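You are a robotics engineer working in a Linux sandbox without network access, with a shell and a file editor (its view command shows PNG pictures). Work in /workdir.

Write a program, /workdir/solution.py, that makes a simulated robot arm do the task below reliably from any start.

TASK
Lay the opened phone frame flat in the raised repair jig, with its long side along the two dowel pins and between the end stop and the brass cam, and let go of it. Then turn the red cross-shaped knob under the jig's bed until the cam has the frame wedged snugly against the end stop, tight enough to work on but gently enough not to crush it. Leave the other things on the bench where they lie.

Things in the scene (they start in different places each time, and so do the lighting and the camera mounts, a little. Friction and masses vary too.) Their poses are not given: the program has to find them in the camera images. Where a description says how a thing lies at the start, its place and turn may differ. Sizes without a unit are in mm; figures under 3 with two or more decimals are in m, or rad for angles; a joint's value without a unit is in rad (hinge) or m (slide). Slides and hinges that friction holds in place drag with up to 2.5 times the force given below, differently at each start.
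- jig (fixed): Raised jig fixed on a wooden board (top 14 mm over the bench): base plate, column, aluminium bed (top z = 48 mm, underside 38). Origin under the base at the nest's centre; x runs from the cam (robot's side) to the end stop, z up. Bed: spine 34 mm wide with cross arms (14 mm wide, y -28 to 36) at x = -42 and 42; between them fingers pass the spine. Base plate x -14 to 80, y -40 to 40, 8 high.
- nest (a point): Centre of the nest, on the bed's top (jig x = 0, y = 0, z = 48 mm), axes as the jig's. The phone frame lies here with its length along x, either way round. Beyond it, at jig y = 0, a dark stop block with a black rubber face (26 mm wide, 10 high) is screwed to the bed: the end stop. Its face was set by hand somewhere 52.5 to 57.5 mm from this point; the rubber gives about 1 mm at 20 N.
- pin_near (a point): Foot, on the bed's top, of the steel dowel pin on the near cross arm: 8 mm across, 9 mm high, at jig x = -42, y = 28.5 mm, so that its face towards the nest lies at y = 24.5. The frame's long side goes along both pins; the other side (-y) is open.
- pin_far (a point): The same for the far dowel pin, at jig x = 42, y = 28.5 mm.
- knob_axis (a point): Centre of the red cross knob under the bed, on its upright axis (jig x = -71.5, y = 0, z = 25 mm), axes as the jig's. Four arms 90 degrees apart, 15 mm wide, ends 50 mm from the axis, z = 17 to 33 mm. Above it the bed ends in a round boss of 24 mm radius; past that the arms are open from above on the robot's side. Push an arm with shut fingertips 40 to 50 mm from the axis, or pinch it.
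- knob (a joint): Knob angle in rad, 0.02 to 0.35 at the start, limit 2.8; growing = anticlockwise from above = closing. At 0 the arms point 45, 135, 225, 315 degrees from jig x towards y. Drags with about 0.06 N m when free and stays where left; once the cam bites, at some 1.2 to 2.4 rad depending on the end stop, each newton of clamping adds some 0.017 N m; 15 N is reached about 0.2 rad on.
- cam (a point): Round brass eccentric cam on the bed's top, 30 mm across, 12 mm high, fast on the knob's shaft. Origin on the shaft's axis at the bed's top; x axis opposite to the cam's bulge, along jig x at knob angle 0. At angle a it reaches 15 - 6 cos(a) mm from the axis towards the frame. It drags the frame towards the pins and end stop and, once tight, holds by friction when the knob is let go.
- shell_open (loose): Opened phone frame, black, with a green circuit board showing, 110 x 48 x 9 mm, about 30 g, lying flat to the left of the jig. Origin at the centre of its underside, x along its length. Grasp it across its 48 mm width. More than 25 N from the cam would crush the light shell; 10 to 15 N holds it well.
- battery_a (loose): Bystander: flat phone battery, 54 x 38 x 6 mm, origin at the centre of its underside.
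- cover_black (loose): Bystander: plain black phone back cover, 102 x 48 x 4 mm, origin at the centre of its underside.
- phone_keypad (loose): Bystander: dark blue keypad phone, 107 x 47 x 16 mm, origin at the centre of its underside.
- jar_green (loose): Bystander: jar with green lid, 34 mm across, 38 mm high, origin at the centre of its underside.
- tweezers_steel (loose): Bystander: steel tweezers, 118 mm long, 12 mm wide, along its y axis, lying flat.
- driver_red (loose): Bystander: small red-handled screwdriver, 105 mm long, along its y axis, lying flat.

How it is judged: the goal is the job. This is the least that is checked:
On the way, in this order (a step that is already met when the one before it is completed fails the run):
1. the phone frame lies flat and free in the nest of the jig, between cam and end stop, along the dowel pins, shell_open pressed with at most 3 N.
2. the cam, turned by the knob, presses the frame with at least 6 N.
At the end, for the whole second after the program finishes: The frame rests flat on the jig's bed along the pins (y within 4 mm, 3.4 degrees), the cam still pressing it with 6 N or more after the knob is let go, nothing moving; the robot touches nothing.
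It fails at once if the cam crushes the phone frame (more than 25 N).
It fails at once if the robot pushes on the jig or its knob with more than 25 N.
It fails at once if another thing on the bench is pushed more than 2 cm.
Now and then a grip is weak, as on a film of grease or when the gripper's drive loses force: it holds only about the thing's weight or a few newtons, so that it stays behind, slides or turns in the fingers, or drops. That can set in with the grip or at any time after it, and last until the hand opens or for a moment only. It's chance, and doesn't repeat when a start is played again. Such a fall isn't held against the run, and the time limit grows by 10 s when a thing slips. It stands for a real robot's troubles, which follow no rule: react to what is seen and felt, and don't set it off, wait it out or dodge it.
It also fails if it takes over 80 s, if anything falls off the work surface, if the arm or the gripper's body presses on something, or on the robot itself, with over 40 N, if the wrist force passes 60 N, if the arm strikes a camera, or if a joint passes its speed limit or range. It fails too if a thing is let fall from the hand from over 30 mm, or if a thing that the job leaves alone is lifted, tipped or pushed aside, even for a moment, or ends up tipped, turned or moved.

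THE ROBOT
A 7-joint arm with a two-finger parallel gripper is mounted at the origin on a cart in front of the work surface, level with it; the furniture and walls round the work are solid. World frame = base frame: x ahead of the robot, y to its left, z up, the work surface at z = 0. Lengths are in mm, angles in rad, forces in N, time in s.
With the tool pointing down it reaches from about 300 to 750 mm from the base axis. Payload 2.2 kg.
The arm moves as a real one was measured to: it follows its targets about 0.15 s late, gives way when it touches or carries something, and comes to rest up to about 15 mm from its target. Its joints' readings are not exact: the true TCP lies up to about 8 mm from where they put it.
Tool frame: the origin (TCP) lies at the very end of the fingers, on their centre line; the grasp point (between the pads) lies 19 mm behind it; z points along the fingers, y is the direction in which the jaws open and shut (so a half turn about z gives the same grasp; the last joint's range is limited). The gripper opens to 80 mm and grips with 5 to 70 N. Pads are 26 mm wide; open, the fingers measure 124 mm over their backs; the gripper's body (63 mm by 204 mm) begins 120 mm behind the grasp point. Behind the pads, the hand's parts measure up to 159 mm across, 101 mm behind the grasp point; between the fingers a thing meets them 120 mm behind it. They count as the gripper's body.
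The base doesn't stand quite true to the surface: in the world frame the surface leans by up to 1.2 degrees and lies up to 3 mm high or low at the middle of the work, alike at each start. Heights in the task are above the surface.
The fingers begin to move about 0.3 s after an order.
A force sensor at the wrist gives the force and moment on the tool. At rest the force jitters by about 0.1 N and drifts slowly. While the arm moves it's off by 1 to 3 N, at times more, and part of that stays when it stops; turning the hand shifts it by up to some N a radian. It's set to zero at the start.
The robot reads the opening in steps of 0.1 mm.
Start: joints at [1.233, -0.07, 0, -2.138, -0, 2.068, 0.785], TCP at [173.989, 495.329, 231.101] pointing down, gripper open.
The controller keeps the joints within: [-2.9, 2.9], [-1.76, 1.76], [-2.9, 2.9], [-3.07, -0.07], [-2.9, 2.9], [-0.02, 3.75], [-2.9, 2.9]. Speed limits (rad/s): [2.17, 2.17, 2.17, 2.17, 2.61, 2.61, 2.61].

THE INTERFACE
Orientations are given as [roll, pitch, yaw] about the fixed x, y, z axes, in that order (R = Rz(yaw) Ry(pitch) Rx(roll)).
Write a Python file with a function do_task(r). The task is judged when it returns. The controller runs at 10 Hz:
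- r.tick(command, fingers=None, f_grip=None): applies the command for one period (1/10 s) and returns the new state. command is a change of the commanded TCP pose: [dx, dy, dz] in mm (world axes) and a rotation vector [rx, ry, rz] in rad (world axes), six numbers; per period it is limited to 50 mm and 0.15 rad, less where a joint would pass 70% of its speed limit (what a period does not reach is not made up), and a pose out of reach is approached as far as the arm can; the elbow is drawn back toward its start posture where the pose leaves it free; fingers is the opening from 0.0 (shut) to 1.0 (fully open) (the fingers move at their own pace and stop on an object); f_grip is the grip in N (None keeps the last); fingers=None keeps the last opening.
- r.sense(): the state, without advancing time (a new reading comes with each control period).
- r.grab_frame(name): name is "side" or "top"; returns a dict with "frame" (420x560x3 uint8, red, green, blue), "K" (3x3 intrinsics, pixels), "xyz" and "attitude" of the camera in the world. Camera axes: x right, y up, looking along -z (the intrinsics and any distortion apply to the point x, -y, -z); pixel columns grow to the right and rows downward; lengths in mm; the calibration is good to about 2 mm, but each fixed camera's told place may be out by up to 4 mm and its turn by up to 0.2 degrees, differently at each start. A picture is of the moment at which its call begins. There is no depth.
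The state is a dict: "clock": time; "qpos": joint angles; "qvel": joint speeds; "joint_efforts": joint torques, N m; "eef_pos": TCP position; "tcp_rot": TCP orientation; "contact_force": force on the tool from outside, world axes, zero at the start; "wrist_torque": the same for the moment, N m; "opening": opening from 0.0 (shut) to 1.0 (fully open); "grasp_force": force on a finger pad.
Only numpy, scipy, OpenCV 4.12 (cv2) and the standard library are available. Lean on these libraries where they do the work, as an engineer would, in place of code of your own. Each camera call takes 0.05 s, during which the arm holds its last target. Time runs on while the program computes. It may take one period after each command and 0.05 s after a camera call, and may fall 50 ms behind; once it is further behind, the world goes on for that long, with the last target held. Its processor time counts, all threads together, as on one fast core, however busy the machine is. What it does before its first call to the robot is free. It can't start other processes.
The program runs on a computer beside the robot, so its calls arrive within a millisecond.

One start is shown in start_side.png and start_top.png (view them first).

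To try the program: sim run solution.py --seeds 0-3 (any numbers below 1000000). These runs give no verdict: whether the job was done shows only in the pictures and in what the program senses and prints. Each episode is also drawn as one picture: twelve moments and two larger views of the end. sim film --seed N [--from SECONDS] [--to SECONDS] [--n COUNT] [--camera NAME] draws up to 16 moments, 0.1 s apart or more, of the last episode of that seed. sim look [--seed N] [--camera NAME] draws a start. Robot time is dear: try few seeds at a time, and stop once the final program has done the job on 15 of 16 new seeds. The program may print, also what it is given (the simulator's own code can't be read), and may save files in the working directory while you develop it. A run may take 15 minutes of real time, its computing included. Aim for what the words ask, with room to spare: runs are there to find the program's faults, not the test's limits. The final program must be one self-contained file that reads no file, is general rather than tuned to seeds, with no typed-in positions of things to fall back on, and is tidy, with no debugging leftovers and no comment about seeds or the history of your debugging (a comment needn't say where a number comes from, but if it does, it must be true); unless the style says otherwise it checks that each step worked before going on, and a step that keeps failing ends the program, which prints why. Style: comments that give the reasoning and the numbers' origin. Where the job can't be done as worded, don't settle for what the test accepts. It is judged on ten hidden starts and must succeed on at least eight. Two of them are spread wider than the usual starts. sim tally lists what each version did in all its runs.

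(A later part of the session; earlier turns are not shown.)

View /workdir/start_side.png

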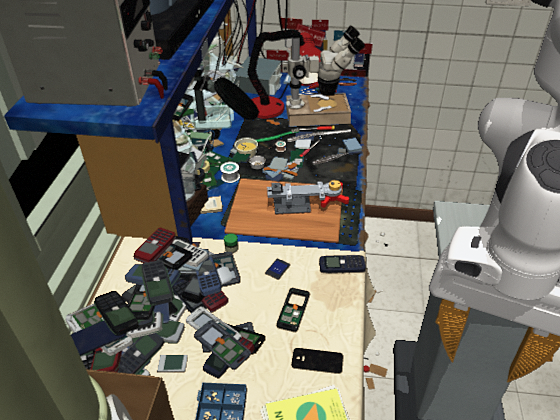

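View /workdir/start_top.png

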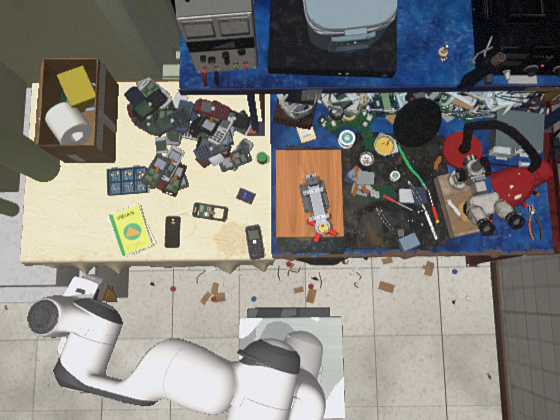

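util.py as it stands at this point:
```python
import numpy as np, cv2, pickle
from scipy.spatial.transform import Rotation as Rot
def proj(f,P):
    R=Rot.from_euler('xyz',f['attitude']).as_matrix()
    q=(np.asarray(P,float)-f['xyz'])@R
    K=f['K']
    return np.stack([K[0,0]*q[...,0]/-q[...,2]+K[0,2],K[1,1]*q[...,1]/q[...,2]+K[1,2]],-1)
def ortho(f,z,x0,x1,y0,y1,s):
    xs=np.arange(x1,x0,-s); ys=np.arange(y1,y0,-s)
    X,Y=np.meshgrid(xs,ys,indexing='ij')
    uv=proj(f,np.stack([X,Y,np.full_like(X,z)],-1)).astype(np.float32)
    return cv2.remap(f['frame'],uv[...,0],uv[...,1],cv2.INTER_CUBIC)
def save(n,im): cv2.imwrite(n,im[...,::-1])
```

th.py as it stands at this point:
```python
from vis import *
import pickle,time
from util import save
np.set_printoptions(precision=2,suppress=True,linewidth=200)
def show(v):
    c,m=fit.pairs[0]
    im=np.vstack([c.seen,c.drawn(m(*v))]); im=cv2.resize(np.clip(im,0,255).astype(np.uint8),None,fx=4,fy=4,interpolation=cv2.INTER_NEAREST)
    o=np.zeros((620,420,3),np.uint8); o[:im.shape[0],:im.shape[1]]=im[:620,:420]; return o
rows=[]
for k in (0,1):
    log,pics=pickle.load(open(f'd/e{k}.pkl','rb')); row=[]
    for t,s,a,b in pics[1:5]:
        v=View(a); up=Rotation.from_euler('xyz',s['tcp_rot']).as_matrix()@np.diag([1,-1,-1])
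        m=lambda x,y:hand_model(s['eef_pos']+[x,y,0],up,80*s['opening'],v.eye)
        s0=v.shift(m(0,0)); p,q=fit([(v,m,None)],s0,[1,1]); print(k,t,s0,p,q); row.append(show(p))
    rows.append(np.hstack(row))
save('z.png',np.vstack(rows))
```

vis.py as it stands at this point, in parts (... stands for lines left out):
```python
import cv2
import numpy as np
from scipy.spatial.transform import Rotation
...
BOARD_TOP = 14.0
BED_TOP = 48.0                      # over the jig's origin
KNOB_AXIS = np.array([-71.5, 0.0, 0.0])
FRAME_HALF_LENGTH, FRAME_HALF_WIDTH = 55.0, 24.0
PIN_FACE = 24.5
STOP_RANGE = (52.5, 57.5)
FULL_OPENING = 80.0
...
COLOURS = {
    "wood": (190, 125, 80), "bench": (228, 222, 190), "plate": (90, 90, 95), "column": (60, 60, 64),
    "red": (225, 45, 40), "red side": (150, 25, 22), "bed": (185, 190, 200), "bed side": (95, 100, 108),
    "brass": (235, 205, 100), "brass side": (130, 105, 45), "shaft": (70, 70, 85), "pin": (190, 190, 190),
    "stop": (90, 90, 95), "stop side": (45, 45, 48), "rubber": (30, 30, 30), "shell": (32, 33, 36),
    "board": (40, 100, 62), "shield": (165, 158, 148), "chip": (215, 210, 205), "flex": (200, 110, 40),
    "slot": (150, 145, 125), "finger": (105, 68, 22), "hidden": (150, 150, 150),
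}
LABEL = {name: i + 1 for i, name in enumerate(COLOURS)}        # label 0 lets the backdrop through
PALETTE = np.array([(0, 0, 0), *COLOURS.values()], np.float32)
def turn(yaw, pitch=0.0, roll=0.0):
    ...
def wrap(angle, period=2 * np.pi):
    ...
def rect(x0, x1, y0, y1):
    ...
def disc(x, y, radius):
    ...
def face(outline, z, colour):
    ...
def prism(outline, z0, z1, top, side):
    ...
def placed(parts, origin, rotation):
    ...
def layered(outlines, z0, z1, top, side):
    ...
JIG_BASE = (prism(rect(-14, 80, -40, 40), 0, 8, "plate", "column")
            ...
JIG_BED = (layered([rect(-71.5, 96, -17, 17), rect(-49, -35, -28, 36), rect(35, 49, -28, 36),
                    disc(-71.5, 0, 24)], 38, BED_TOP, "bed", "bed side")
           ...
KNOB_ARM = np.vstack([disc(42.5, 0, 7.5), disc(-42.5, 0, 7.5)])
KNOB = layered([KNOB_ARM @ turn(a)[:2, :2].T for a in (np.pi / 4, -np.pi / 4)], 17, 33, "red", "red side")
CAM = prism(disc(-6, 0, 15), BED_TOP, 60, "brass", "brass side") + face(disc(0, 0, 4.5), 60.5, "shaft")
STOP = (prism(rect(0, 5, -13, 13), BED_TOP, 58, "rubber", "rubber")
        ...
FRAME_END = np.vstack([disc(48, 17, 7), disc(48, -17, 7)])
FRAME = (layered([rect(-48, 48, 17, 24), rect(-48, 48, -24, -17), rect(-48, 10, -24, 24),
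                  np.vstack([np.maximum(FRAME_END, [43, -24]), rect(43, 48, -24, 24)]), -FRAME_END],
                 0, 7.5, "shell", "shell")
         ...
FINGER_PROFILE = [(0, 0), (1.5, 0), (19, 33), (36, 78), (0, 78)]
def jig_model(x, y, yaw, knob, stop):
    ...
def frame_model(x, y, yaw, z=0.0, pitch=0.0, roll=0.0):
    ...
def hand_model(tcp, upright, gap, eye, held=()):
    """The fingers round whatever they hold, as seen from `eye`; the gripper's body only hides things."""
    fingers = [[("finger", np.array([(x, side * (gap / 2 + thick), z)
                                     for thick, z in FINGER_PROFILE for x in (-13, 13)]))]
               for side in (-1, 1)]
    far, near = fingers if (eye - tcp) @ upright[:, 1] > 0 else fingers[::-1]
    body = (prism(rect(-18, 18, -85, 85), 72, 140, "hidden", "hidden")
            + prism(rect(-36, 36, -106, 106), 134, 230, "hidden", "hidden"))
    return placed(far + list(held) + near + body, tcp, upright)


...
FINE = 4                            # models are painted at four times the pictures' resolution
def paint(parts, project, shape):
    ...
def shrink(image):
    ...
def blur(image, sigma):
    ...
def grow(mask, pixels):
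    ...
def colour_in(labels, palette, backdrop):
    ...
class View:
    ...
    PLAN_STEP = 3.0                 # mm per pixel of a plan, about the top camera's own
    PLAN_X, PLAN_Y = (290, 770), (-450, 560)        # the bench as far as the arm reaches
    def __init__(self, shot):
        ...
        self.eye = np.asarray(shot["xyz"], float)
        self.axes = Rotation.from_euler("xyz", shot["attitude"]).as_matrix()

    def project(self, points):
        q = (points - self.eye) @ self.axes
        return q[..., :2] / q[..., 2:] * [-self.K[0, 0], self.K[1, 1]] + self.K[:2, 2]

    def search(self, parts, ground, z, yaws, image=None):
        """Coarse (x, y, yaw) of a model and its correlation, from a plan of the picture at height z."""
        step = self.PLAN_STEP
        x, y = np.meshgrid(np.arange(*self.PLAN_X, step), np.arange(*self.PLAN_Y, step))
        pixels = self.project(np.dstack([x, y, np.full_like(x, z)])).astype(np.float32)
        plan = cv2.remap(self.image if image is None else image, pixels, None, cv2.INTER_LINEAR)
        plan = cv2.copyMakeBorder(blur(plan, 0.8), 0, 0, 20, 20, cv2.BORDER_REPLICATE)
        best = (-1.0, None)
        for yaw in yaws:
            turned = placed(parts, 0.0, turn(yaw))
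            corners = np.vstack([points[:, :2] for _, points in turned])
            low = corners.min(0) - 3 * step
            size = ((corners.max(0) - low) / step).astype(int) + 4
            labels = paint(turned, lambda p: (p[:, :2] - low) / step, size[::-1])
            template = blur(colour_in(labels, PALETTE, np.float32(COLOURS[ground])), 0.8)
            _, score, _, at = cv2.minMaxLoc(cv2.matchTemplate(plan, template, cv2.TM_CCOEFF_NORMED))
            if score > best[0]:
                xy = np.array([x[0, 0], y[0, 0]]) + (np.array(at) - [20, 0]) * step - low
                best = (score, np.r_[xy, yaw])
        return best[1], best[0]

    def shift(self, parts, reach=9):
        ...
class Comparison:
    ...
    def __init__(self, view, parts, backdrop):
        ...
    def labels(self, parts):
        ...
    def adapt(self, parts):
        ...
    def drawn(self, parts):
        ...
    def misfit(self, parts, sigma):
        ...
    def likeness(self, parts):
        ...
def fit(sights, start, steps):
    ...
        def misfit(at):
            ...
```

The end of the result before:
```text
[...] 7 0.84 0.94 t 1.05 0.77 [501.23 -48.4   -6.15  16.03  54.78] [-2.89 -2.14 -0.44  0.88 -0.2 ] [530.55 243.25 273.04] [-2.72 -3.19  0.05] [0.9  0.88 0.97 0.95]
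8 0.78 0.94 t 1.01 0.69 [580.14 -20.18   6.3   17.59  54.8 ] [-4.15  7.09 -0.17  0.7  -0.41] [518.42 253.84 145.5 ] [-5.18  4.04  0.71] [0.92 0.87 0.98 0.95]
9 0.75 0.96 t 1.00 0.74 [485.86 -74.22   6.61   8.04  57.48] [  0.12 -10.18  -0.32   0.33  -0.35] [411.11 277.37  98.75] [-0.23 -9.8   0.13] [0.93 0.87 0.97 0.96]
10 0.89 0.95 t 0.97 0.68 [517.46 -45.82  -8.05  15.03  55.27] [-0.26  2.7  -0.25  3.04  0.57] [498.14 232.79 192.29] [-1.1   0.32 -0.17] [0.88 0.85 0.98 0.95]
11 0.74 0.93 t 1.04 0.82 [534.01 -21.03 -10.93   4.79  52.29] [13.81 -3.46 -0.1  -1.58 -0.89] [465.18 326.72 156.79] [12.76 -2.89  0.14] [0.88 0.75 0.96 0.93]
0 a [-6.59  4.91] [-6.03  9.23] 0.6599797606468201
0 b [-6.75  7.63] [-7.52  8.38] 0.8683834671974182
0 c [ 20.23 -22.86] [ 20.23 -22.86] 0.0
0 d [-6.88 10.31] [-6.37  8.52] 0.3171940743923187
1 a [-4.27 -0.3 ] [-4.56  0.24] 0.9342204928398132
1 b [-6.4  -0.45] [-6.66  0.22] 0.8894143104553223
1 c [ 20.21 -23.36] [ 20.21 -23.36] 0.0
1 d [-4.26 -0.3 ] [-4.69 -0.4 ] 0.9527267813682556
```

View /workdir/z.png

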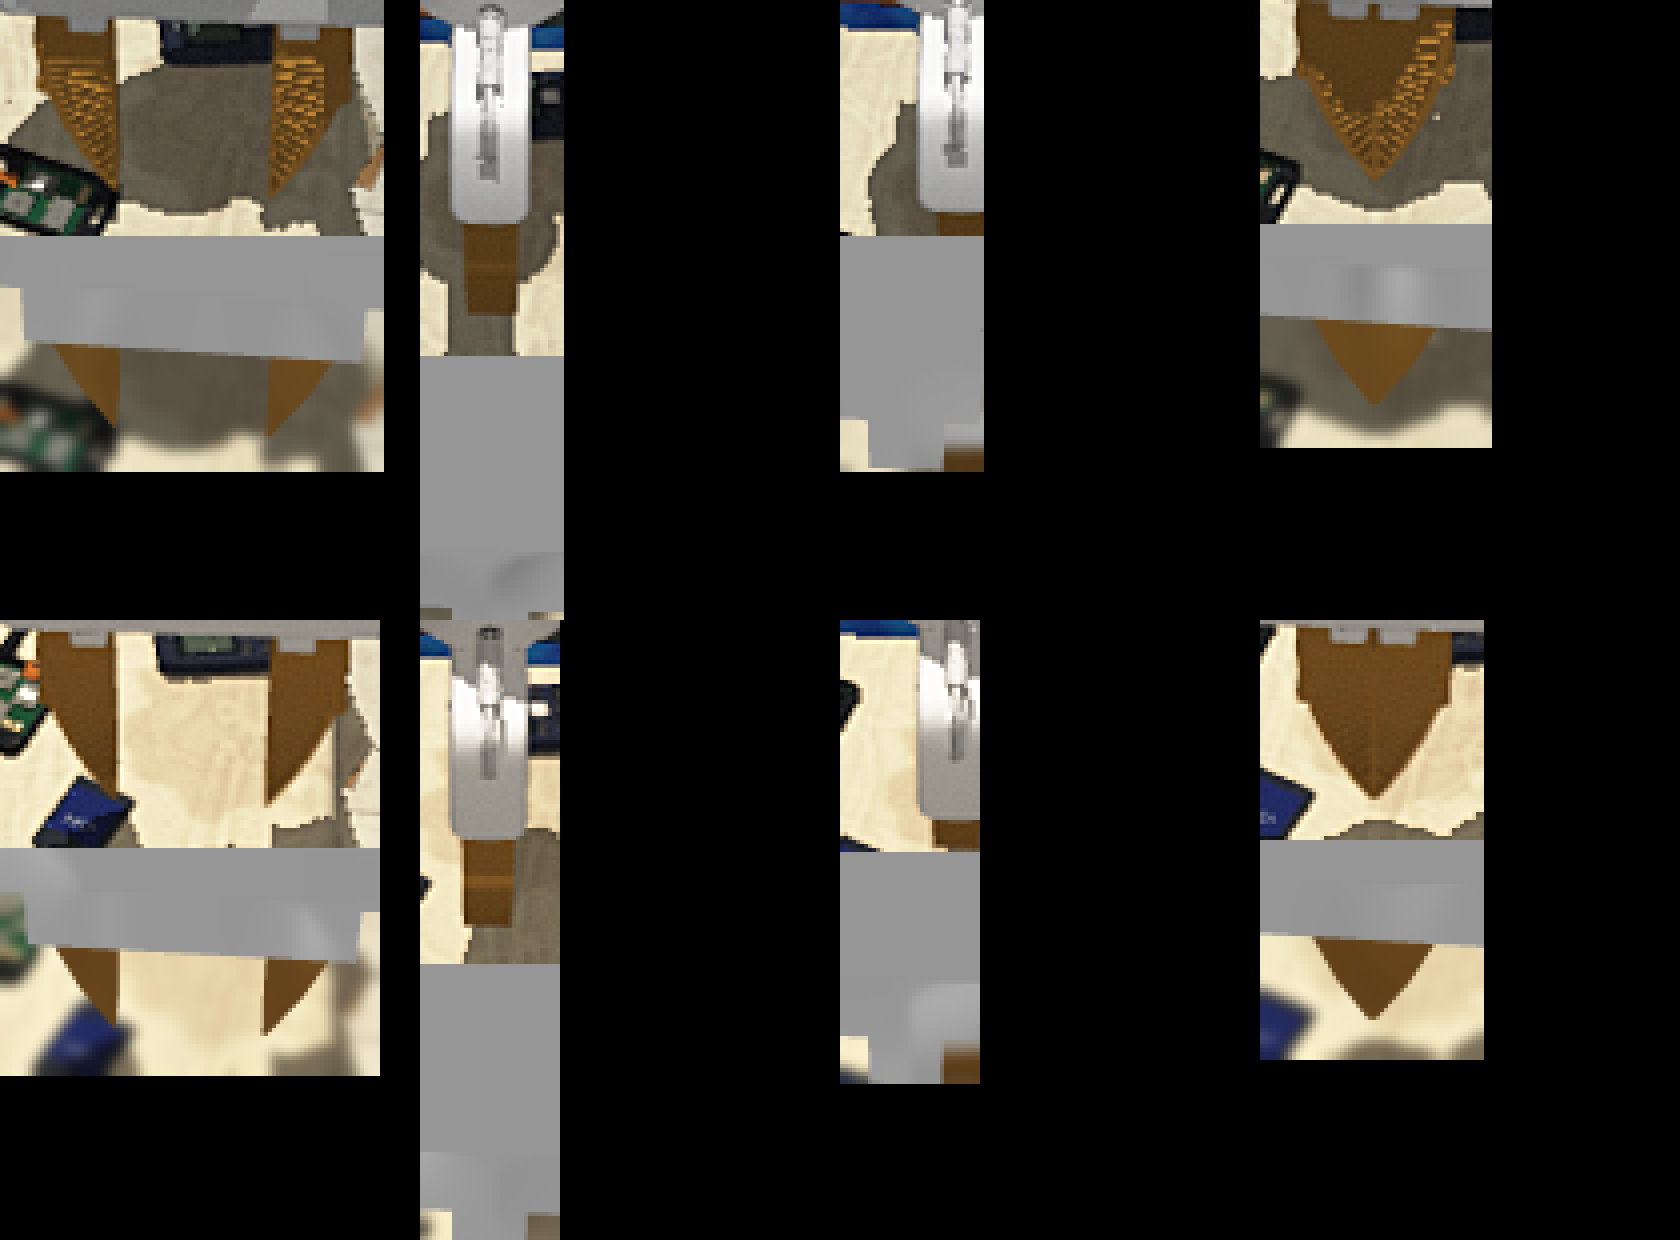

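```bash
cd /workdir; python3 - <<'E'
s=open('vis.py').read()
s=s.replace('''prism(rect(-18, 18, -85, 85), 72, 140, "hidden", "hidden")
            + prism(rect(-36, 36, -106, 106), 134, 230, "hidden", "hidden"))''','''prism(rect(-13, 13, -gap / 2 - 40, gap / 2 + 40), 78, 139, "hidden", "hidden")
            + prism(rect(-32, 32, -102, 102), 139, 230, "hidden", "hidden"))''')
open('vis.py','w').write(s)
E
cat > ctl.py <<'E'


# ---------------------------------------------------------------- arm
TICK = 0.1
UP = np.array([0.0, 0.0, 1.0])
FLIP = np.diag([1.0, -1.0, -1.0])   # between the tool's axes and "upright" ones, whose z points up the fingers


class Retry(Exception):
    """The frame did not get into the nest; look for it and start again."""


class Stop(Exception):
    """The job cannot be finished safely."""


def rotvec(matrix):
    return Rotation.from_matrix(matrix).as_rotvec()


class Arm:
    """Closes a loop round the arm's own controller, which joint friction stops some 4 mm short."""

    def __init__(self, robot):
        self.robot = robot
        self.state = robot.sense()
        self.goal, self.goal_axes = self.pos, self.axes
        self.sent, self.sent_axes = self.pos, self.axes
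        self.past = [(self.goal, self.goal_axes)] * 2
        self.trim, self.trim_turn = np.zeros(3), np.zeros(3)
        self.grip = {}

    @property
    def pos(self):
        return np.array(self.state["eef_pos"])

    @property
    def axes(self):
        return Rotation.from_euler("xyz", self.state["tcp_rot"]).as_matrix() @ FLIP

    @property
    def force(self):
        return np.array(self.state["contact_force"])

    @property
    def moment(self):
        return np.array(self.state["wrist_torque"])

    @property
    def gap(self):
        return self.state["opening"] * FULL_OPENING

    def look(self, camera):
        self.state = self.robot.sense()
        return View(self.robot.grab_frame(camera))

    def fingers(self, gap, force=None):
        self.grip = {"fingers": gap / FULL_OPENING, "f_grip": force}

    def step(self, goal=None, axes=None, soft=None):
        """One period towards a goal. Along `soft` errors are left alone, so that contact stays gentle."""
        goal = self.goal if goal is None else np.array(goal, float)
        axes = self.goal_axes if axes is None else axes
        send = goal + self.trim
        send_axes = Rotation.from_rotvec(self.trim_turn).as_matrix() @ axes
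        self.state = self.robot.tick(np.r_[send - self.sent, rotvec(send_axes @ self.sent_axes.T)], **self.grip)
        self.sent, self.sent_axes = send, send_axes

        # The arm runs 0.15 s late, so it is due midway between the two goals before this one.
        # That holds only roughly in fast moves, where the gain therefore fades.
        (older, older_axes), (old, _) = self.past
        error = (older + old) / 2 - self.pos
        if soft is not None:
            error -= soft * (error @ soft)
        speed = np.linalg.norm(goal - older) / (2 * TICK)
        spin = np.linalg.norm(rotvec(axes @ older_axes.T)) / (2 * TICK)
        self.trim = np.clip(self.trim + 0.3 / (1 + (speed / 80) ** 2) * error, -25, 25)
        self.trim_turn = np.clip(self.trim_turn + 0.2 / (1 + (speed / 80) ** 2 + (spin / 0.5) ** 2)
                                 * rotvec(older_axes @ self.axes.T), -0.08, 0.08)
        self.past = [self.past[1], (goal, axes)]
        self.goal, self.goal_axes = goal, axes

    def move(self, goal, axes=None, speed=200.0, watch=None):
        """A straight move, eased at both ends, at a mean speed in mm/s; `watch` is called every period."""
        start, start_axes = self.goal, self.goal_axes
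        swing = np.zeros(3) if axes is None else rotvec(axes @ start_axes.T)
        # Easing peaks at 1.5 times the mean: 0.95 rad/s keeps a turn under the 0.15 rad a period allows.
        seconds = max(np.linalg.norm(goal - start) / speed, np.linalg.norm(swing) / 0.95, 0.4)
        for u in np.linspace(0, 1, int(np.ceil(seconds / TICK)) + 1)[1:]:
            u = u * u * (3 - 2 * u)
            self.step(start + u * (goal - start), Rotation.from_rotvec(u * swing).as_matrix() @ start_axes)
            if watch:
                watch()

    def settle(self, within=2.0, seconds=1.0, watch=None):
        for _ in range(int(seconds / TICK)):
            before = self.pos
            self.step()
            if watch:
                watch()
            if np.linalg.norm(self.pos - self.goal) < within and np.linalg.norm(self.pos - before) < 0.6:
                return

    def feel(self, direction, reach, speed, newtons, watch=None):
        """Advance until something resists with `newtons` (True) or `reach` mm are covered (False)."""
        start, tare = self.goal, self.force
        touched = False
        while not touched and (self.pos - start) @ direction < reach - 1.5 * speed * TICK:
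            if (self.goal - start) @ direction > reach + 20:
                break
            self.step(self.goal + direction * speed * TICK, soft=direction)
            touched = (tare - self.force) @ direction > newtons
            if watch:
                watch()
        self.give_way(direction)
        return touched

    def give_way(self, direction):
        """Take the target back to where the arm is along a direction, so that it stops pressing."""
        self.goal = self.goal + direction * ((self.pos - self.goal) @ direction)
        self.trim = self.trim - direction * (self.trim @ direction)
        self.past = [(self.goal, self.goal_axes)] * 2

    def wait_for_fingers(self, soft=None):
        for tick in range(25):
            before = self.gap
            self.step(soft=soft)
            if tick >= 5 and abs(self.gap - before) < 0.25:       # they start 0.3 s after the order
                return


# ---------------------------------------------------------------- the job
GRIP = 20.0                         # N: many times the frame's weight, and under the 25 N that crush it
STRADDLE = 68.0                     # finger gap round the frame: 10 mm spare a side, yet clear of neighbours
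BED = BOARD_TOP + BED_TOP
SENSOR_TO_TIP = 0.30


def bench_height(xy):
    return 2.4


class Job:
    """Places of things are kept as the side camera sees them, with heights over the bench.

    That camera also sees the fingers at work, so its own error and the arm's drop out together:
    `offset` is where it sees the TCP less where the joints put it.
    """

    def __init__(self, robot):
        self.arm = Arm(robot)
        self.park = self.arm.pos, self.arm.axes
        self.offset = np.zeros(3)

    def survey(self):
        top, side = self.arm.look("top"), self.arm.look("side")
        self.first_top, self.first_side = top, side
        rough, _ = top.search(jig_model(0, 0, 0, 0.2, 55), "wood", BED - 4, np.radians(np.arange(-48, 49, 8)))
        above, like_top = fit([(top, jig_model, None)], [*rough, 0.2, 55], [1, 1, 0.012, 0.025, 1])
        # The top camera gives the truer yaw: seen from the side, the bench's lean looks like a turn.
        start = above + np.r_[side.shift(jig_model(*above)), 0, 0, 0]
        aside, like_side = fit([(side, jig_model, None)], start, [1, 1, 0, 0.025, 1])
        if min(like_top, like_side) < 0.55:
            raise Stop("the jig was not recognised")
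        self.jig = aside
        self.jig[3:] = (above[3:] + aside[3:]) / 2
        self.jig[4] = np.clip(self.jig[4], *STOP_RANGE)
        self.jig_axes = turn(self.jig[2])
        self.nest = np.r_[self.jig[:2], BED]
        self.side_less_top = aside[:2] - above[:2]

        rough, _ = top.search(FRAME, "bench", 6, np.radians(np.arange(0, 360, 10)))
        above, like_top = fit([(top, frame_model, None)], rough, [1, 1, 0.02])
        start = above + np.r_[side.shift(frame_model(*above)), 0]
        aside, like_side = fit([(side, frame_model, None)], start, [1, 1, 0])
        if min(like_top, like_side) < 0.7:
            raise Stop("the phone frame was not recognised")
        self.home = aside
        self.offset[:2] = (aside - above)[:2] / 2       # first guess: the truth lies between the cameras
        print("DBG jig", self.jig, "frame", aside, "side-top", self.side_less_top)
        return np.r_[aside[:2], 0.0], turn(aside[2])

    def pick(self, centre, axes):
        arm = self.arm
        self.reversed = axes[:, 0] @ self.jig_axes[:, 0] < 0      # either way round will do: turn the least
        hand = axes @ turn(np.pi) if self.reversed else axes
        self.offset[2] = -bench_height(centre)
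        up = hand[:, 2]
        arm.fingers(STRADDLE, GRIP)
        arm.move(centre + 40 * up - self.offset, hand, speed=260)
        arm.settle(within=4, seconds=0.6)

        side = arm.look("side")
        tcp, upright, gap = arm.pos + self.offset, arm.axes, arm.gap

        def model(x, y):
            return hand_model(tcp + [x, y, 0], upright, gap, side.eye)

        seen, likeness = fit([(side, model, None)], side.shift(model(0, 0)), [1, 1])
        self.offset[:2] += seen
        print("DBG hand", seen, likeness, self.offset)
        arm.move(centre + 20 * up - self.offset, speed=50)
        arm.settle(within=2.5, seconds=0.6)
        touched = arm.feel(-up, 26, 18, 2.5)
        height = (arm.pos + self.offset - centre) @ up
        print("DBG touch", touched, arm.pos, height)
        if height > 5:
            raise Retry("a finger came down on something")
        self.offset[2] -= height
        arm.fingers(0, GRIP)
        arm.wait_for_fingers(soft=up)
        print("DBG gap", arm.gap, arm.state["grasp_force"])
        if abs(arm.gap - 2 * FRAME_HALF_WIDTH) > 4:
            raise Retry("the fingers did not close on the frame's sides")

    def check_hold(self):
        if self.arm.gap < 2 * FRAME_HALF_WIDTH - 5:
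            raise Retry("the frame slipped out of the fingers")

    def see_held(self):
        arm = self.arm
        side = arm.look("side")
        tcp, upright, gap = arm.pos + self.offset, arm.axes, arm.gap

        def model(x, y, slide, sink, pitch):
            frame = placed(frame_model(0, 0, np.pi * self.reversed), [slide, 0, -sink], turn(0, pitch))
            return hand_model(tcp + [x, y, 0], upright, gap, side.eye, frame)

        start = np.r_[side.shift(model(0, 0, 0, 0, 0), 5), 0, 0, 0]
        seen, likeness = fit([(side, model, self.first_side)], start, [1, 1, 1, 1, 0.02])
        print("DBG held", seen, likeness, fit([(side, model, self.first_side)], start, [1, 1, 1, 0, 0.02]))
        return seen, likeness

    def place(self):
        arm = self.arm
        along, across = self.jig_axes[:, 0], self.jig_axes[:, 1]
        lift = arm.goal + UP * max(65 - arm.goal[2], 25)
        arm.move(lift, speed=80, watch=self.check_hold)
        self.offset[2] += bench_height(arm.pos) - bench_height(self.nest)
        # Midway between the open cam and the end stop, and 4 mm short of the pins.
        cam_face = KNOB_AXIS[0] + 15 - 6 * np.cos(self.jig[3])
        spot = self.nest + along * (cam_face + self.jig[4]) / 2 - 4 * across
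        arm.move(spot + 30 * UP - self.offset, self.jig_axes, watch=self.check_hold)
        arm.settle(within=3, seconds=0.8, watch=self.check_hold)

        (x, y, slide, sink, pitch), likeness = self.see_held()
        self.offset[:2] += x, y
        seat = spot - slide * along + sink * UP - self.offset
        arm.move(seat + 22 * UP, speed=30, watch=self.check_hold)
        arm.settle(within=1.5, seconds=0.6, watch=self.check_hold)
        touched = arm.feel(-UP, 30, 14, 2.5, watch=self.check_hold)
        print("DBG bed", touched, (arm.pos - seat) @ self.jig_axes, arm.pos)
        height = arm.pos[2] - seat[2]
        if height > 6:
            raise Retry("the frame came down on something")
        self.offset[2] -= height
        arm.goal = arm.goal + 0.5 * UP
        touched = arm.feel(across, 14, 12, 3.5)
        print("DBG pins", touched, (arm.pos - seat) @ self.jig_axes)
        self.offset -= across * ((arm.pos + self.offset - self.nest) @ across - (PIN_FACE - FRAME_HALF_WIDTH))
        self.see_held()
        arm.fingers(STRADDLE)
        arm.wait_for_fingers(soft=across)
        arm.move(arm.goal + 70 * UP, speed=90)
        arm.fingers(0)
        self.check_seated()

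    def check_seated(self):
        side = self.arm.look("side")
        start = [*self.nest[:2], self.jig[2] + np.pi * self.reversed, BED]
        seen, likeness = fit([(side, frame_model, self.first_side)], start, [1, 1, 0.02, 0])
        x, y, _ = (np.r_[seen[:2], BED] - self.nest) @ self.jig_axes
        skew = wrap(seen[2] - self.jig[2], np.pi)
        print("DBG seated", x, y, np.degrees(skew), likeness)

    def clamp(self):
        arm = self.arm
        axis = self.nest + self.jig_axes @ KNOB_AXIS - 26 * UP - self.offset
        zero = self.jig[2] + 0.75 * np.pi
        most_yaw = np.arctan2(axis[1] - 45, axis[0]) + np.pi / 4 + 2.8

        def pose(angle):
            spoke = turn(zero + angle)
            hand = turn(min(zero + angle - np.pi / 2, most_yaw))
            return axis + spoke @ [44, -7.5, 0] + 13 * hand[:, 0], hand

        def reading():
            lever = arm.pos - 13 * arm.axes[:, 0] - axis
            angle = np.arctan2(lever[1], lever[0]) + np.arcsin(7.5 / np.hypot(*lever[:2])) - zero
            moment = arm.moment - tare
            push = np.array([moment[1], -moment[0]]) / SENSOR_TO_TIP
            return wrap(angle - 1.4) + 1.4, (lever[0] * push[1] - lever[1] * push[0]) / 1000

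        angle = self.jig[3] - 0.22
        start, hand = pose(angle)
        arm.move(start + 52 * UP, hand, speed=130)
        arm.settle(within=3, seconds=0.6)
        if arm.feel(-UP, arm.goal[2] - start[2], 45, 4):
            raise Stop("the fingertips met something on the way down beside the knob's arm")
        arm.move(start)
        tare = arm.moment
        angles, torques = [], []
        drag, biting = None, False
        while True:
            rate = 0.1 if biting else 0.55 if angle < 0.95 else 0.3
            angle += rate * TICK
            tangent = turn(zero + angle)[:, 1]
            arm.step(*pose(angle), soft=tangent if biting else None)
            now, torque = reading()
            angles.append(now)
            torques.append(torque)
            print("DBG k %.3f %.3f %.3f" % (angle, now, torque), drag)
            if torque > 0.45 or now > 2.7 or angle > 3.1:
                break
            if now > 1.0:
                if not biting:
                    behind = now - np.array(angles)
                    drag = np.median(np.array(torques)[(behind > 0.12) & (behind < 0.45)])
                biting = torque - drag > 0.04
                if torque - drag > 0.2:
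                    break
        arm.give_way(tangent)
        arm.move(arm.goal - 8 * tangent, speed=20)
        arm.move(arm.goal + 110 * UP, speed=120)
        arm.settle(seconds=0.3)
        self.check_seated()
        side = arm.look("side")
        frame = frame_model(*self.nest[:2], self.jig[2] + np.pi * self.reversed, BED)
        print("DBG knob", now, fit([(side, lambda a: jig_model(*self.jig[:3], a, self.jig[4]) + frame, None)], [now], [0.025]),
              "predicted bite", np.arccos((53.5 - self.jig[4]) / 6))


def do_task(r):
    job = Job(r)
    try:
        job.pick(*job.survey())
        job.place()
        job.clamp()
    except (Stop, Retry) as why:
        print("Stopped:", why)
E
cat > tail.py <<'E'


import pickle as _pk, time as _tm
np.set_printoptions(precision=2, suppress=True, linewidth=200)
_do = do_task
class _Spy:
    def __init__(s, r): s.r, s.log, s.pics = r, [], []
    def sense(s): return s.r.sense()
    def tick(s, c, **k):
        st = s.r.tick(c, **k); s.log.append(dict(st, cmd=c)); return st
    def grab_frame(s, n):
        st = s.r.sense(); f = s.r.grab_frame(n); s.pics.append((n, st, f)); return f
def do_task(r):
    s = _Spy(r); name = 'd/run_%d.pkl' % int(_tm.time() * 1000)
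    try: _do(s)
    finally:
        _pk.dump((s.log, s.pics), open(name, 'wb')); print(name)
E
cat vis.py ctl.py tail.py > dev.py; sim run dev.py --seeds 0
```

```text
seed 0: ran (5.85 s, 0.2 s of it while the program computed)
  peaks (forces smoothed over 0.04 s; joint_speed as a share of its limit): {'wrist_N': 3.97, 'joint_speed': 0.22}
  printed:
    DBG jig [502.35 -56.23  -0.19   0.25  56.63] frame [507.24 242.6    5.97] side-top [-5.37  7.57]
    DBG hand [-1.44 16.34] 0.6054090261459351 [-4.58 18.33 -2.4 ]
    DBG touch True [510.57 223.75  12.62] 10.217863751830214
    Stopped: a finger came down on something
    d/run_1799216832524.pkl
seed 0 drawn, picture: /workdir/pics/film_15_0.png
1 run
```

```bash
cd /workdir; cat > pv.py <<'E'
import sys,pickle,glob
from util import *
rows=[]
for fn in sys.argv[1:]:
    log,pics=pickle.load(open(fn,'rb')); row=[]
    for n,s,f in pics[2:]:
        if n!='side' or s['eef_pos'][0]<250: continue
        p=s['eef_pos'].copy(); p[2]=min(p[2],70)
        u,v=proj(f,p)
        row.append(cv2.resize(cv2.getRectSubPix(f['frame'],(100,80),(int(u)+.5,int(v)-5.5)),None,fx=4,fy=4,interpolation=cv2.INTER_CUBIC))
    row=(row+[np.zeros((320,400,3),np.uint8)]*5)[:5]; rows.append(np.hstack(row))
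save('z.png',np.vstack(rows))
E
python3 pv.py d/run_*
```

View /workdir/z.png

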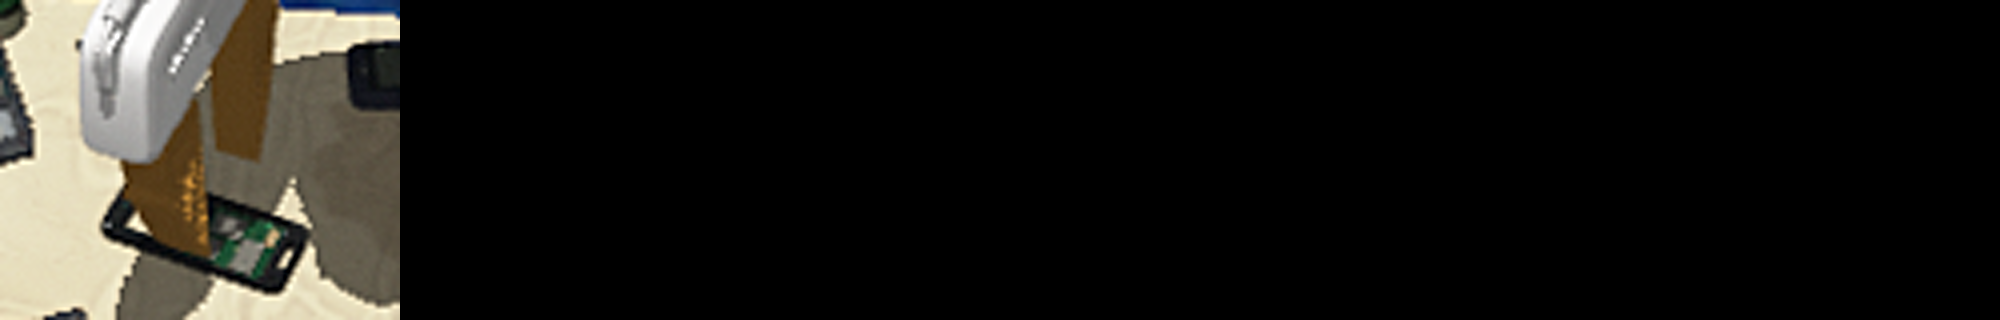

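```bash
cd /workdir; python3 - <<'E'
s=open('vis.py').read()
s="import copy\n\n"+s
s=s.replace('''    def search(self''','''    def unshaded(self):
        """The same view with every pixel scaled to the fingers' brightness, which takes shadows out."""
        view = copy.copy(self)
        view.image = (self.image + 4) / (self.image + 4).sum(2, keepdims=True) * sum(COLOURS["finger"])
        return view

    def search(self''')
open('vis.py','w').write(s)
s=open('ctl.py').read()
s=s.replace('''side = arm.look("side")
        tcp, upright, gap = arm.pos + self.offset, arm.axes, arm.gap

        def model(x, y):''','''side = arm.look("side").unshaded()
        tcp, upright, gap = arm.pos + self.offset, arm.axes, arm.gap

        def model(x, y):''')
open('ctl.py','w').write(s)
E
sed -i 's/v=View(a);/v=View(a).unshaded();/' th.py; python3 th.py;  cat vis.py ctl.py tail.py > dev.py; sim run dev.py --seeds 0; python3 pv.py $(ls d/run_*|tail -1)
```

View /workdir/z.png

```text
0 a [-6.91 10.35] [-5.86  8.85] 0.5293521285057068
0 b [-6.75  7.63] [-7.43  7.9 ] 0.5713600516319275
0 c [-6.74  7.62] [-6.34  7.78] 0.4552980959415436
0 d [-6.73  7.6 ] [-6.1   7.94] 0.4254860579967499
1 a [-4.27 -0.3 ] [-4.28  0.94] 0.5688108801841736
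1 b [-6.4  -0.45] [-5.94 -0.14] 0.5321711301803589
1 c [-6.4  -0.45] [-5.41 -1.06] 0.4440591335296631
1 d [-4.26 -0.3 ] [-4.6  -0.84] 0.46540430188179016
seed 0: ran (29.17 s, 0.47 s of it while the program computed)
  peaks (forces smoothed over 0.04 s; joint_speed as a share of its limit): {'wrist_N': 7.28, 'joint_speed': 0.41}
  printed:
    DBG jig [502.35 -56.23  -0.19   0.25  56.63] frame [507.24 242.6    5.97] side-top [-5.37  7.57]
    DBG hand [-3.56  6.36] 0.5437240600585938 [-6.7   8.35 -2.4 ]
    DBG touch True [513.31 233.78   3.93] 1.5271604617593935
    DBG gap 45.10509316770187 19.962428212165833
    DBG held [ 3.55  0.98 -2.2   1.58  0.01] 0.7121043801307678 (array([ 3.45,  2.74, -2.36,  0.  ,  0.02]), 0.6999651193618774)
    DBG bed True [-0.27 -0.06 -2.43] [503.82 -69.37  65.07]
    DBG pins True [ 0.14  1.52 -2.27]
    DBG held [-1.12 -0.67 -2.27  1.56  0.  ] 0.7587769031524658 (array([-1.29,  1.05, -2.35,  0.  ,  0.  ]), 0.7571972608566284)
    DBG seated -3.771286063748693 -0.6532592008302072 -1.0481925647965895 0.7974616289138794
    DBG k 0.082 -0.072 0.005 None
    DBG k 0.137 -0.051 0.012 None
    DBG k 0.192 0.018 0.009 None
    DBG k 0.247 0.099 0.009 None
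    DBG k 0.302 0.171 0.010 None
    DBG k 0.357 0.218 0.128 None
    DBG k 0.412 0.259 0.130 None
    DBG k 0.467 0.322 0.132 None
    DBG k 0.522 0.396 0.132 None
    DBG k 0.577 0.471 0.130 None
    DBG k 0.632 0.541 0.129 None
    DBG k 0.687 0.605 0.126 None
    DBG k 0.742 0.662 0.122 None
    DBG k 0.797 0.715 0.120 None
    DBG k 0.852 0.766 0.118 None
    DBG k 0.907 0.816 0.117 None
    DBG k 0.962 0.867 0.116 None
    DBG k 0.992 0.919 0.114 None
    DBG k 1.022 0.962 0.109 None
    DBG k 1.052 0.990 0.107 None
    DBG k 1.082 1.015 0.108 None
    DBG k 1.112 1.041 0.108 0.11898432664475789
    DBG k 1.142 1.071 0.107 0.11804127822404803
    DBG k 1.172 1.106 0.111 0.11758514602929929
    DBG k 1.202 1.144 0.111 0.11712901383455054
    DBG k 1.232 1.181 0.109 0.11486143315262753
    DBG k 1.262 1.216 0.111 0.11147561265298822
    DBG k 1.292 1.248 0.109 0.10903512320334251
    DBG k 1.322 1.278 0.111 0.10903512320334251
    DBG k 1.352 1.307 0.110 0.10903512320334251
    DBG k 1.382 1.336 0.111 0.10908148199717045
    DBG k 1.412 1.364 0.113 0.10903512320334251
    DBG k 1.442 1.391 0.111 0.10908148199717045
    DBG k 1.472 1.417 0.112 0.10908148199717045
    DBG k 1.502 1.444 0.114 0.10927121621715444
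    DBG k 1.532 1.470 0.114 0.10960909507215745
    DBG k 1.562 1.496 0.116 0.11017493249442377
    DBG k 1.592 1.520 0.115 0.11060729431423139
    DBG k 1.622 1.543 0.115 0.11066832214061963
    DBG k 1.652 1.566 0.118 0.11079194689244963
    DBG k 1.682 1.589 0.116 0.11079194689244963
    DBG k 1.712 1.613 0.122 0.11079194689244963
    DBG k 1.742 1.640 0.124 0.11101346143919776
    DBG k 1.772 1.671 0.124 0.11183080337202657
    DBG k 1.802 1.704 0.126 0.11241835098963884
    DBG k 1.832 1.739 0.132 0.11319862548403667
    DBG k 1.862 1.776 0.134 0.11402393092825003
    DBG k 1.892 1.822 0.137 0.11522061603077569
    DBG k 1.922 1.874 0.136 0.11552342229310196
    DBG k 1.952 1.923 0.137 0.11739215713191506
    DBG k 1.982 1.967 0.139 0.12151297541933397
    DBG k 2.012 2.004 0.139 0.12350973660285572
    DBG k 2.042 2.038 0.136 0.12502216024181745
    DBG k 2.072 2.069 0.135 0.12565878726669802
    DBG k 2.102 2.099 0.135 0.1327329725717363
    DBG k 2.132 2.128 0.144 0.13485135745176388
    DBG k 2.162 2.151 0.163 0.13649499130142917
    DBG k 2.192 2.169 0.180 0.13649499130142917
    DBG k 2.202 2.187 0.197 0.13649499130142917
    DBG k 2.212 2.200 0.206 0.13649499130142917
    DBG k 2.222 2.210 0.214 0.13649499130142917
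    DBG k 2.232 2.215 0.217 0.13649499130142917
    DBG k 2.242 2.220 0.229 0.13649499130142917
    DBG k 2.252 2.226 0.226 0.13649499130142917
    DBG k 2.262 2.232 0.242 0.13649499130142917
    DBG k 2.272 2.239 0.242 0.13649499130142917
    DBG k 2.282 2.245 0.247 0.13649499130142917
    DBG k 2.292 2.249 0.260 0.13649499130142917
    DBG k 2.302 2.255 0.258 0.13649499130142917
    DBG k 2.312 2.263 0.262 0.13649499130142917
    DBG k 2.322 2.267 0.274 0.13649499130142917
    DBG k 2.332 2.269 0.281 0.13649499130142917
    DBG k 2.342 2.277 0.276 0.13649499130142917
    DBG k 2.352 2.286 0.279 0.13649499130142917
    DBG k 2.362 2.291 0.294 0.13649499130142917
    DBG k 2.372 2.292 0.298 0.13649499130142917
    DBG k 2.382 2.294 0.305 0.13649499130142917
    DBG k 2.392 2.303 0.293 0.13649499130142917
    DBG k 2.402 2.313 0.297 0.13649499130142917
    DBG k 2.412 2.318 0.312 0.13649499130142917
    DBG k 2.422 2.321 0.320 0.13649499130142917
    DBG k 2.432 2.322 0.326 0.13649499130142917
    DBG k 2.442 2.325 0.334 0.13649499130142917
    DBG k 2.452 2.333 0.314 0.13649499130142917
    DBG k 2.462 2.341 0.342 0.13649499130142917
    DBG seated 1.690513903439909 0.9457620687459874 -1.5239188796981473 0.8593919277191162
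    DBG knob 2.3410797129389542 (array([2.27]), 0.7842746376991272) predicted bite 2.119176948635588
    d/run_1799216880370.pkl
seed 0 drawn, picture: /workdir/pics/film_16_0.png
1 run
```

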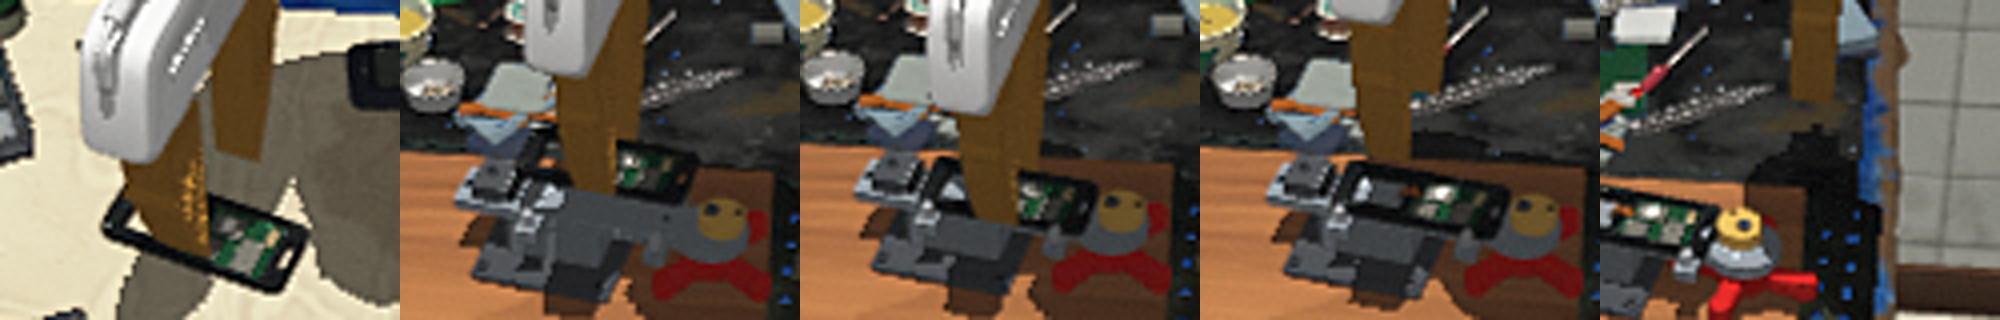

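```bash
cd /workdir; cat > rp.py <<'E'
# replay a recorded run through the current code and draw every fit
import sys,pickle,numpy as np,cv2
from util import save
ns={}; exec(open('vis.py').read()+open('ctl.py').read().replace('print("DBG k ','(lambda *a:0)("'),ns)
np.set_printoptions(precision=2,suppress=True,linewidth=200)
class R:
    def __init__(s,fn): s.log,s.pics=pickle.load(open(fn,'rb')); s.i=0;s.k=0; s.st=s.pics[0][1]
    def sense(s): return s.st
    def tick(s,c,**k): s.st=s.log[s.i]; s.i+=1; return s.st
    def grab_frame(s,n):
        s.k+=1; t=s.pics[s.k-1][1]['clock']; s.i=sum(l['clock']<=t+1e-6 for l in s.log); return s.pics[s.k-1][2]
ims=[]; f0=ns['fit']
def fit(sights,a,b):
    v,q=f0(sights,a,b); c,m=ns['fit'].pairs[0]
    big=cv2.resize(np.clip(c.seen*(2 if c.seen.mean()<90 else 1),0,255).astype(np.uint8),None,fx=4,fy=4,interpolation=cv2.INTER_CUBIC)
    L=c.labels(m(*v)); e=(L!=np.roll(L,1,0))|(L!=np.roll(L,1,1)); big[e]=(0,255,255)
    o=np.zeros((340,400,3),np.uint8); big=big[-340:,:400]; o[:big.shape[0],:big.shape[1]]=big; ims.append(o); return v,q
ns['fit']=fit
try: ns['do_task'](R(sys.argv[1]))
except IndexError: print('end')
ims+= [ims[0]*0]*(-len(ims)%4)
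save('z.png',np.vstack([np.hstack(ims[i:i+4]) for i in range(0,len(ims),4)]))
E
f=$(ls d/run_*|tail -1); python3 rp.py $f; python3 -c "
import pickle,numpy as np
log,_=pickle.load(open('$f','rb'))
F=np.array([l['contact_force'] for l in log]);M=np.array([l['wrist_torque'] for l in log]);t=np.array([l['clock'] for l in log])
np.set_printoptions(precision=2,suppress=True,linewidth=200)
for l in log[-75:-10:3]: print('%.1f'%l['clock'],l['eef_pos'],l['contact_force'],l['wrist_torque'],l['qpos'][6].round(2))
print(t[0])
"
```

View /workdir/z.png

```text
DBG jig [502.35 -56.23  -0.19   0.25  56.63] frame [507.24 242.6    5.97] side-top [-5.37  7.57]
DBG hand [-3.56  6.36] 0.5437240600585938 [-6.7   8.35 -2.4 ]
DBG touch True [513.31 233.78   3.93] 1.5271604617593935
DBG gap 45.10509316770187 19.962428212165833
DBG held [ 3.55  0.98 -2.2   1.58  0.01] 0.7121043801307678 (array([ 3.45,  2.74, -2.36,  0.  ,  0.02]), 0.6999651193618774)
DBG bed True [-0.27 -0.06 -2.43] [503.82 -69.37  65.07]
DBG pins True [ 0.14  1.52 -2.27]
DBG held [-1.12 -0.67 -2.27  1.56  0.  ] 0.7587769031524658 (array([-1.29,  1.05, -2.35,  0.  ,  0.  ]), 0.7571972608566284)
DBG seated -3.771286063748693 -0.6532592008302072 -1.0481925647965895 0.7974616289138794
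DBG seated 1.690513903439909 0.9457620687459874 -1.5239188796981473 0.8593919277191162
DBG knob 2.3410797129389542 (array([2.27]), 0.7842746376991272) predicted bite 2.119176948635588
20.4 [387.1  -45.22  37.8 ] [-3.82  1.75  1.29] [ 0.69 -0.02  0.03] -1.12
20.7 [386.51 -49.59  37.72] [-3.98  2.01  0.6 ] [ 0.69 -0.01  0.01] -1.22
21.0 [386.08 -53.69  37.72] [-4.33  1.24  0.04] [ 0.71 -0.01  0.02] -1.32
21.3 [385.34 -58.    37.65] [-5.11  1.71  0.48] [0.71 0.06 0.03] -1.42
21.6 [384.68 -62.22  37.64] [-6.22  1.67 -0.24] [0.66 0.17 0.01] -1.52
21.9 [384.54 -66.29  37.86] [-7.06  0.49  0.27] [0.62 0.34 0.01] -1.62
22.2 [385.62 -70.97  38.88] [-9.21 -0.34 -1.94] [ 0.39  0.74 -0.  ] -1.72
22.5 [388.29 -76.17  38.65] [-11.9   -2.31   0.22] [-0.02  1.3  -0.02] -1.82
22.8 [392.5  -81.7   38.25] [-12.32  -4.54   1.38] [-0.31  1.41 -0.03] -1.92
23.1 [396.37 -84.11  37.48] [-12.73  -4.77   1.98] [-0.32  1.29 -0.03] -2.02
23.4 [398.88 -87.21  37.31] [-12.16  -4.68   1.67] [-0.26  1.38 -0.04] -2.11
23.7 [400.33 -89.45  37.24] [-14.44  -5.37   1.63] [-0.19  1.61 -0.04] -2.2
24.0 [400.9  -90.43  37.29] [-13.57  -5.69   1.71] [-0.12  1.73 -0.03] -2.24
24.3 [401.49 -91.32  37.35] [-13.68  -5.53   2.05] [-0.05  1.76 -0.04] -2.27
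24.6 [402.04 -92.11  37.38] [-14.14  -5.35   2.16] [ 0.04  1.82 -0.04] -2.3
24.9 [402.49 -92.81  37.37] [-14.85  -5.27   1.91] [ 0.12  1.93 -0.03] -2.34
25.2 [403.28 -93.66  37.34] [-14.96  -5.64   2.23] [ 0.14  2.   -0.02] -2.37
25.5 [403.74 -94.27  37.38] [-14.68  -5.45   1.68] [ 0.17  1.97 -0.02] -2.4
25.8 [404.4  -94.95  37.34] [-15.45  -5.76   2.6 ] [ 0.13  2.17 -0.02] -2.44
26.1 [404.88 -95.53  37.43] [-15.56  -6.66   1.8 ] [ 0.06  2.14 -0.02] -2.47
26.4 [403.85 -96.44  36.46] [-8.56 -8.34  0.34] [-0.25  0.15 -0.05] -2.5
26.7 [396.02 -97.07  33.38] [-9.01 -7.44  0.06] [-0.28  0.2  -0.05] -2.51
0.5667
```

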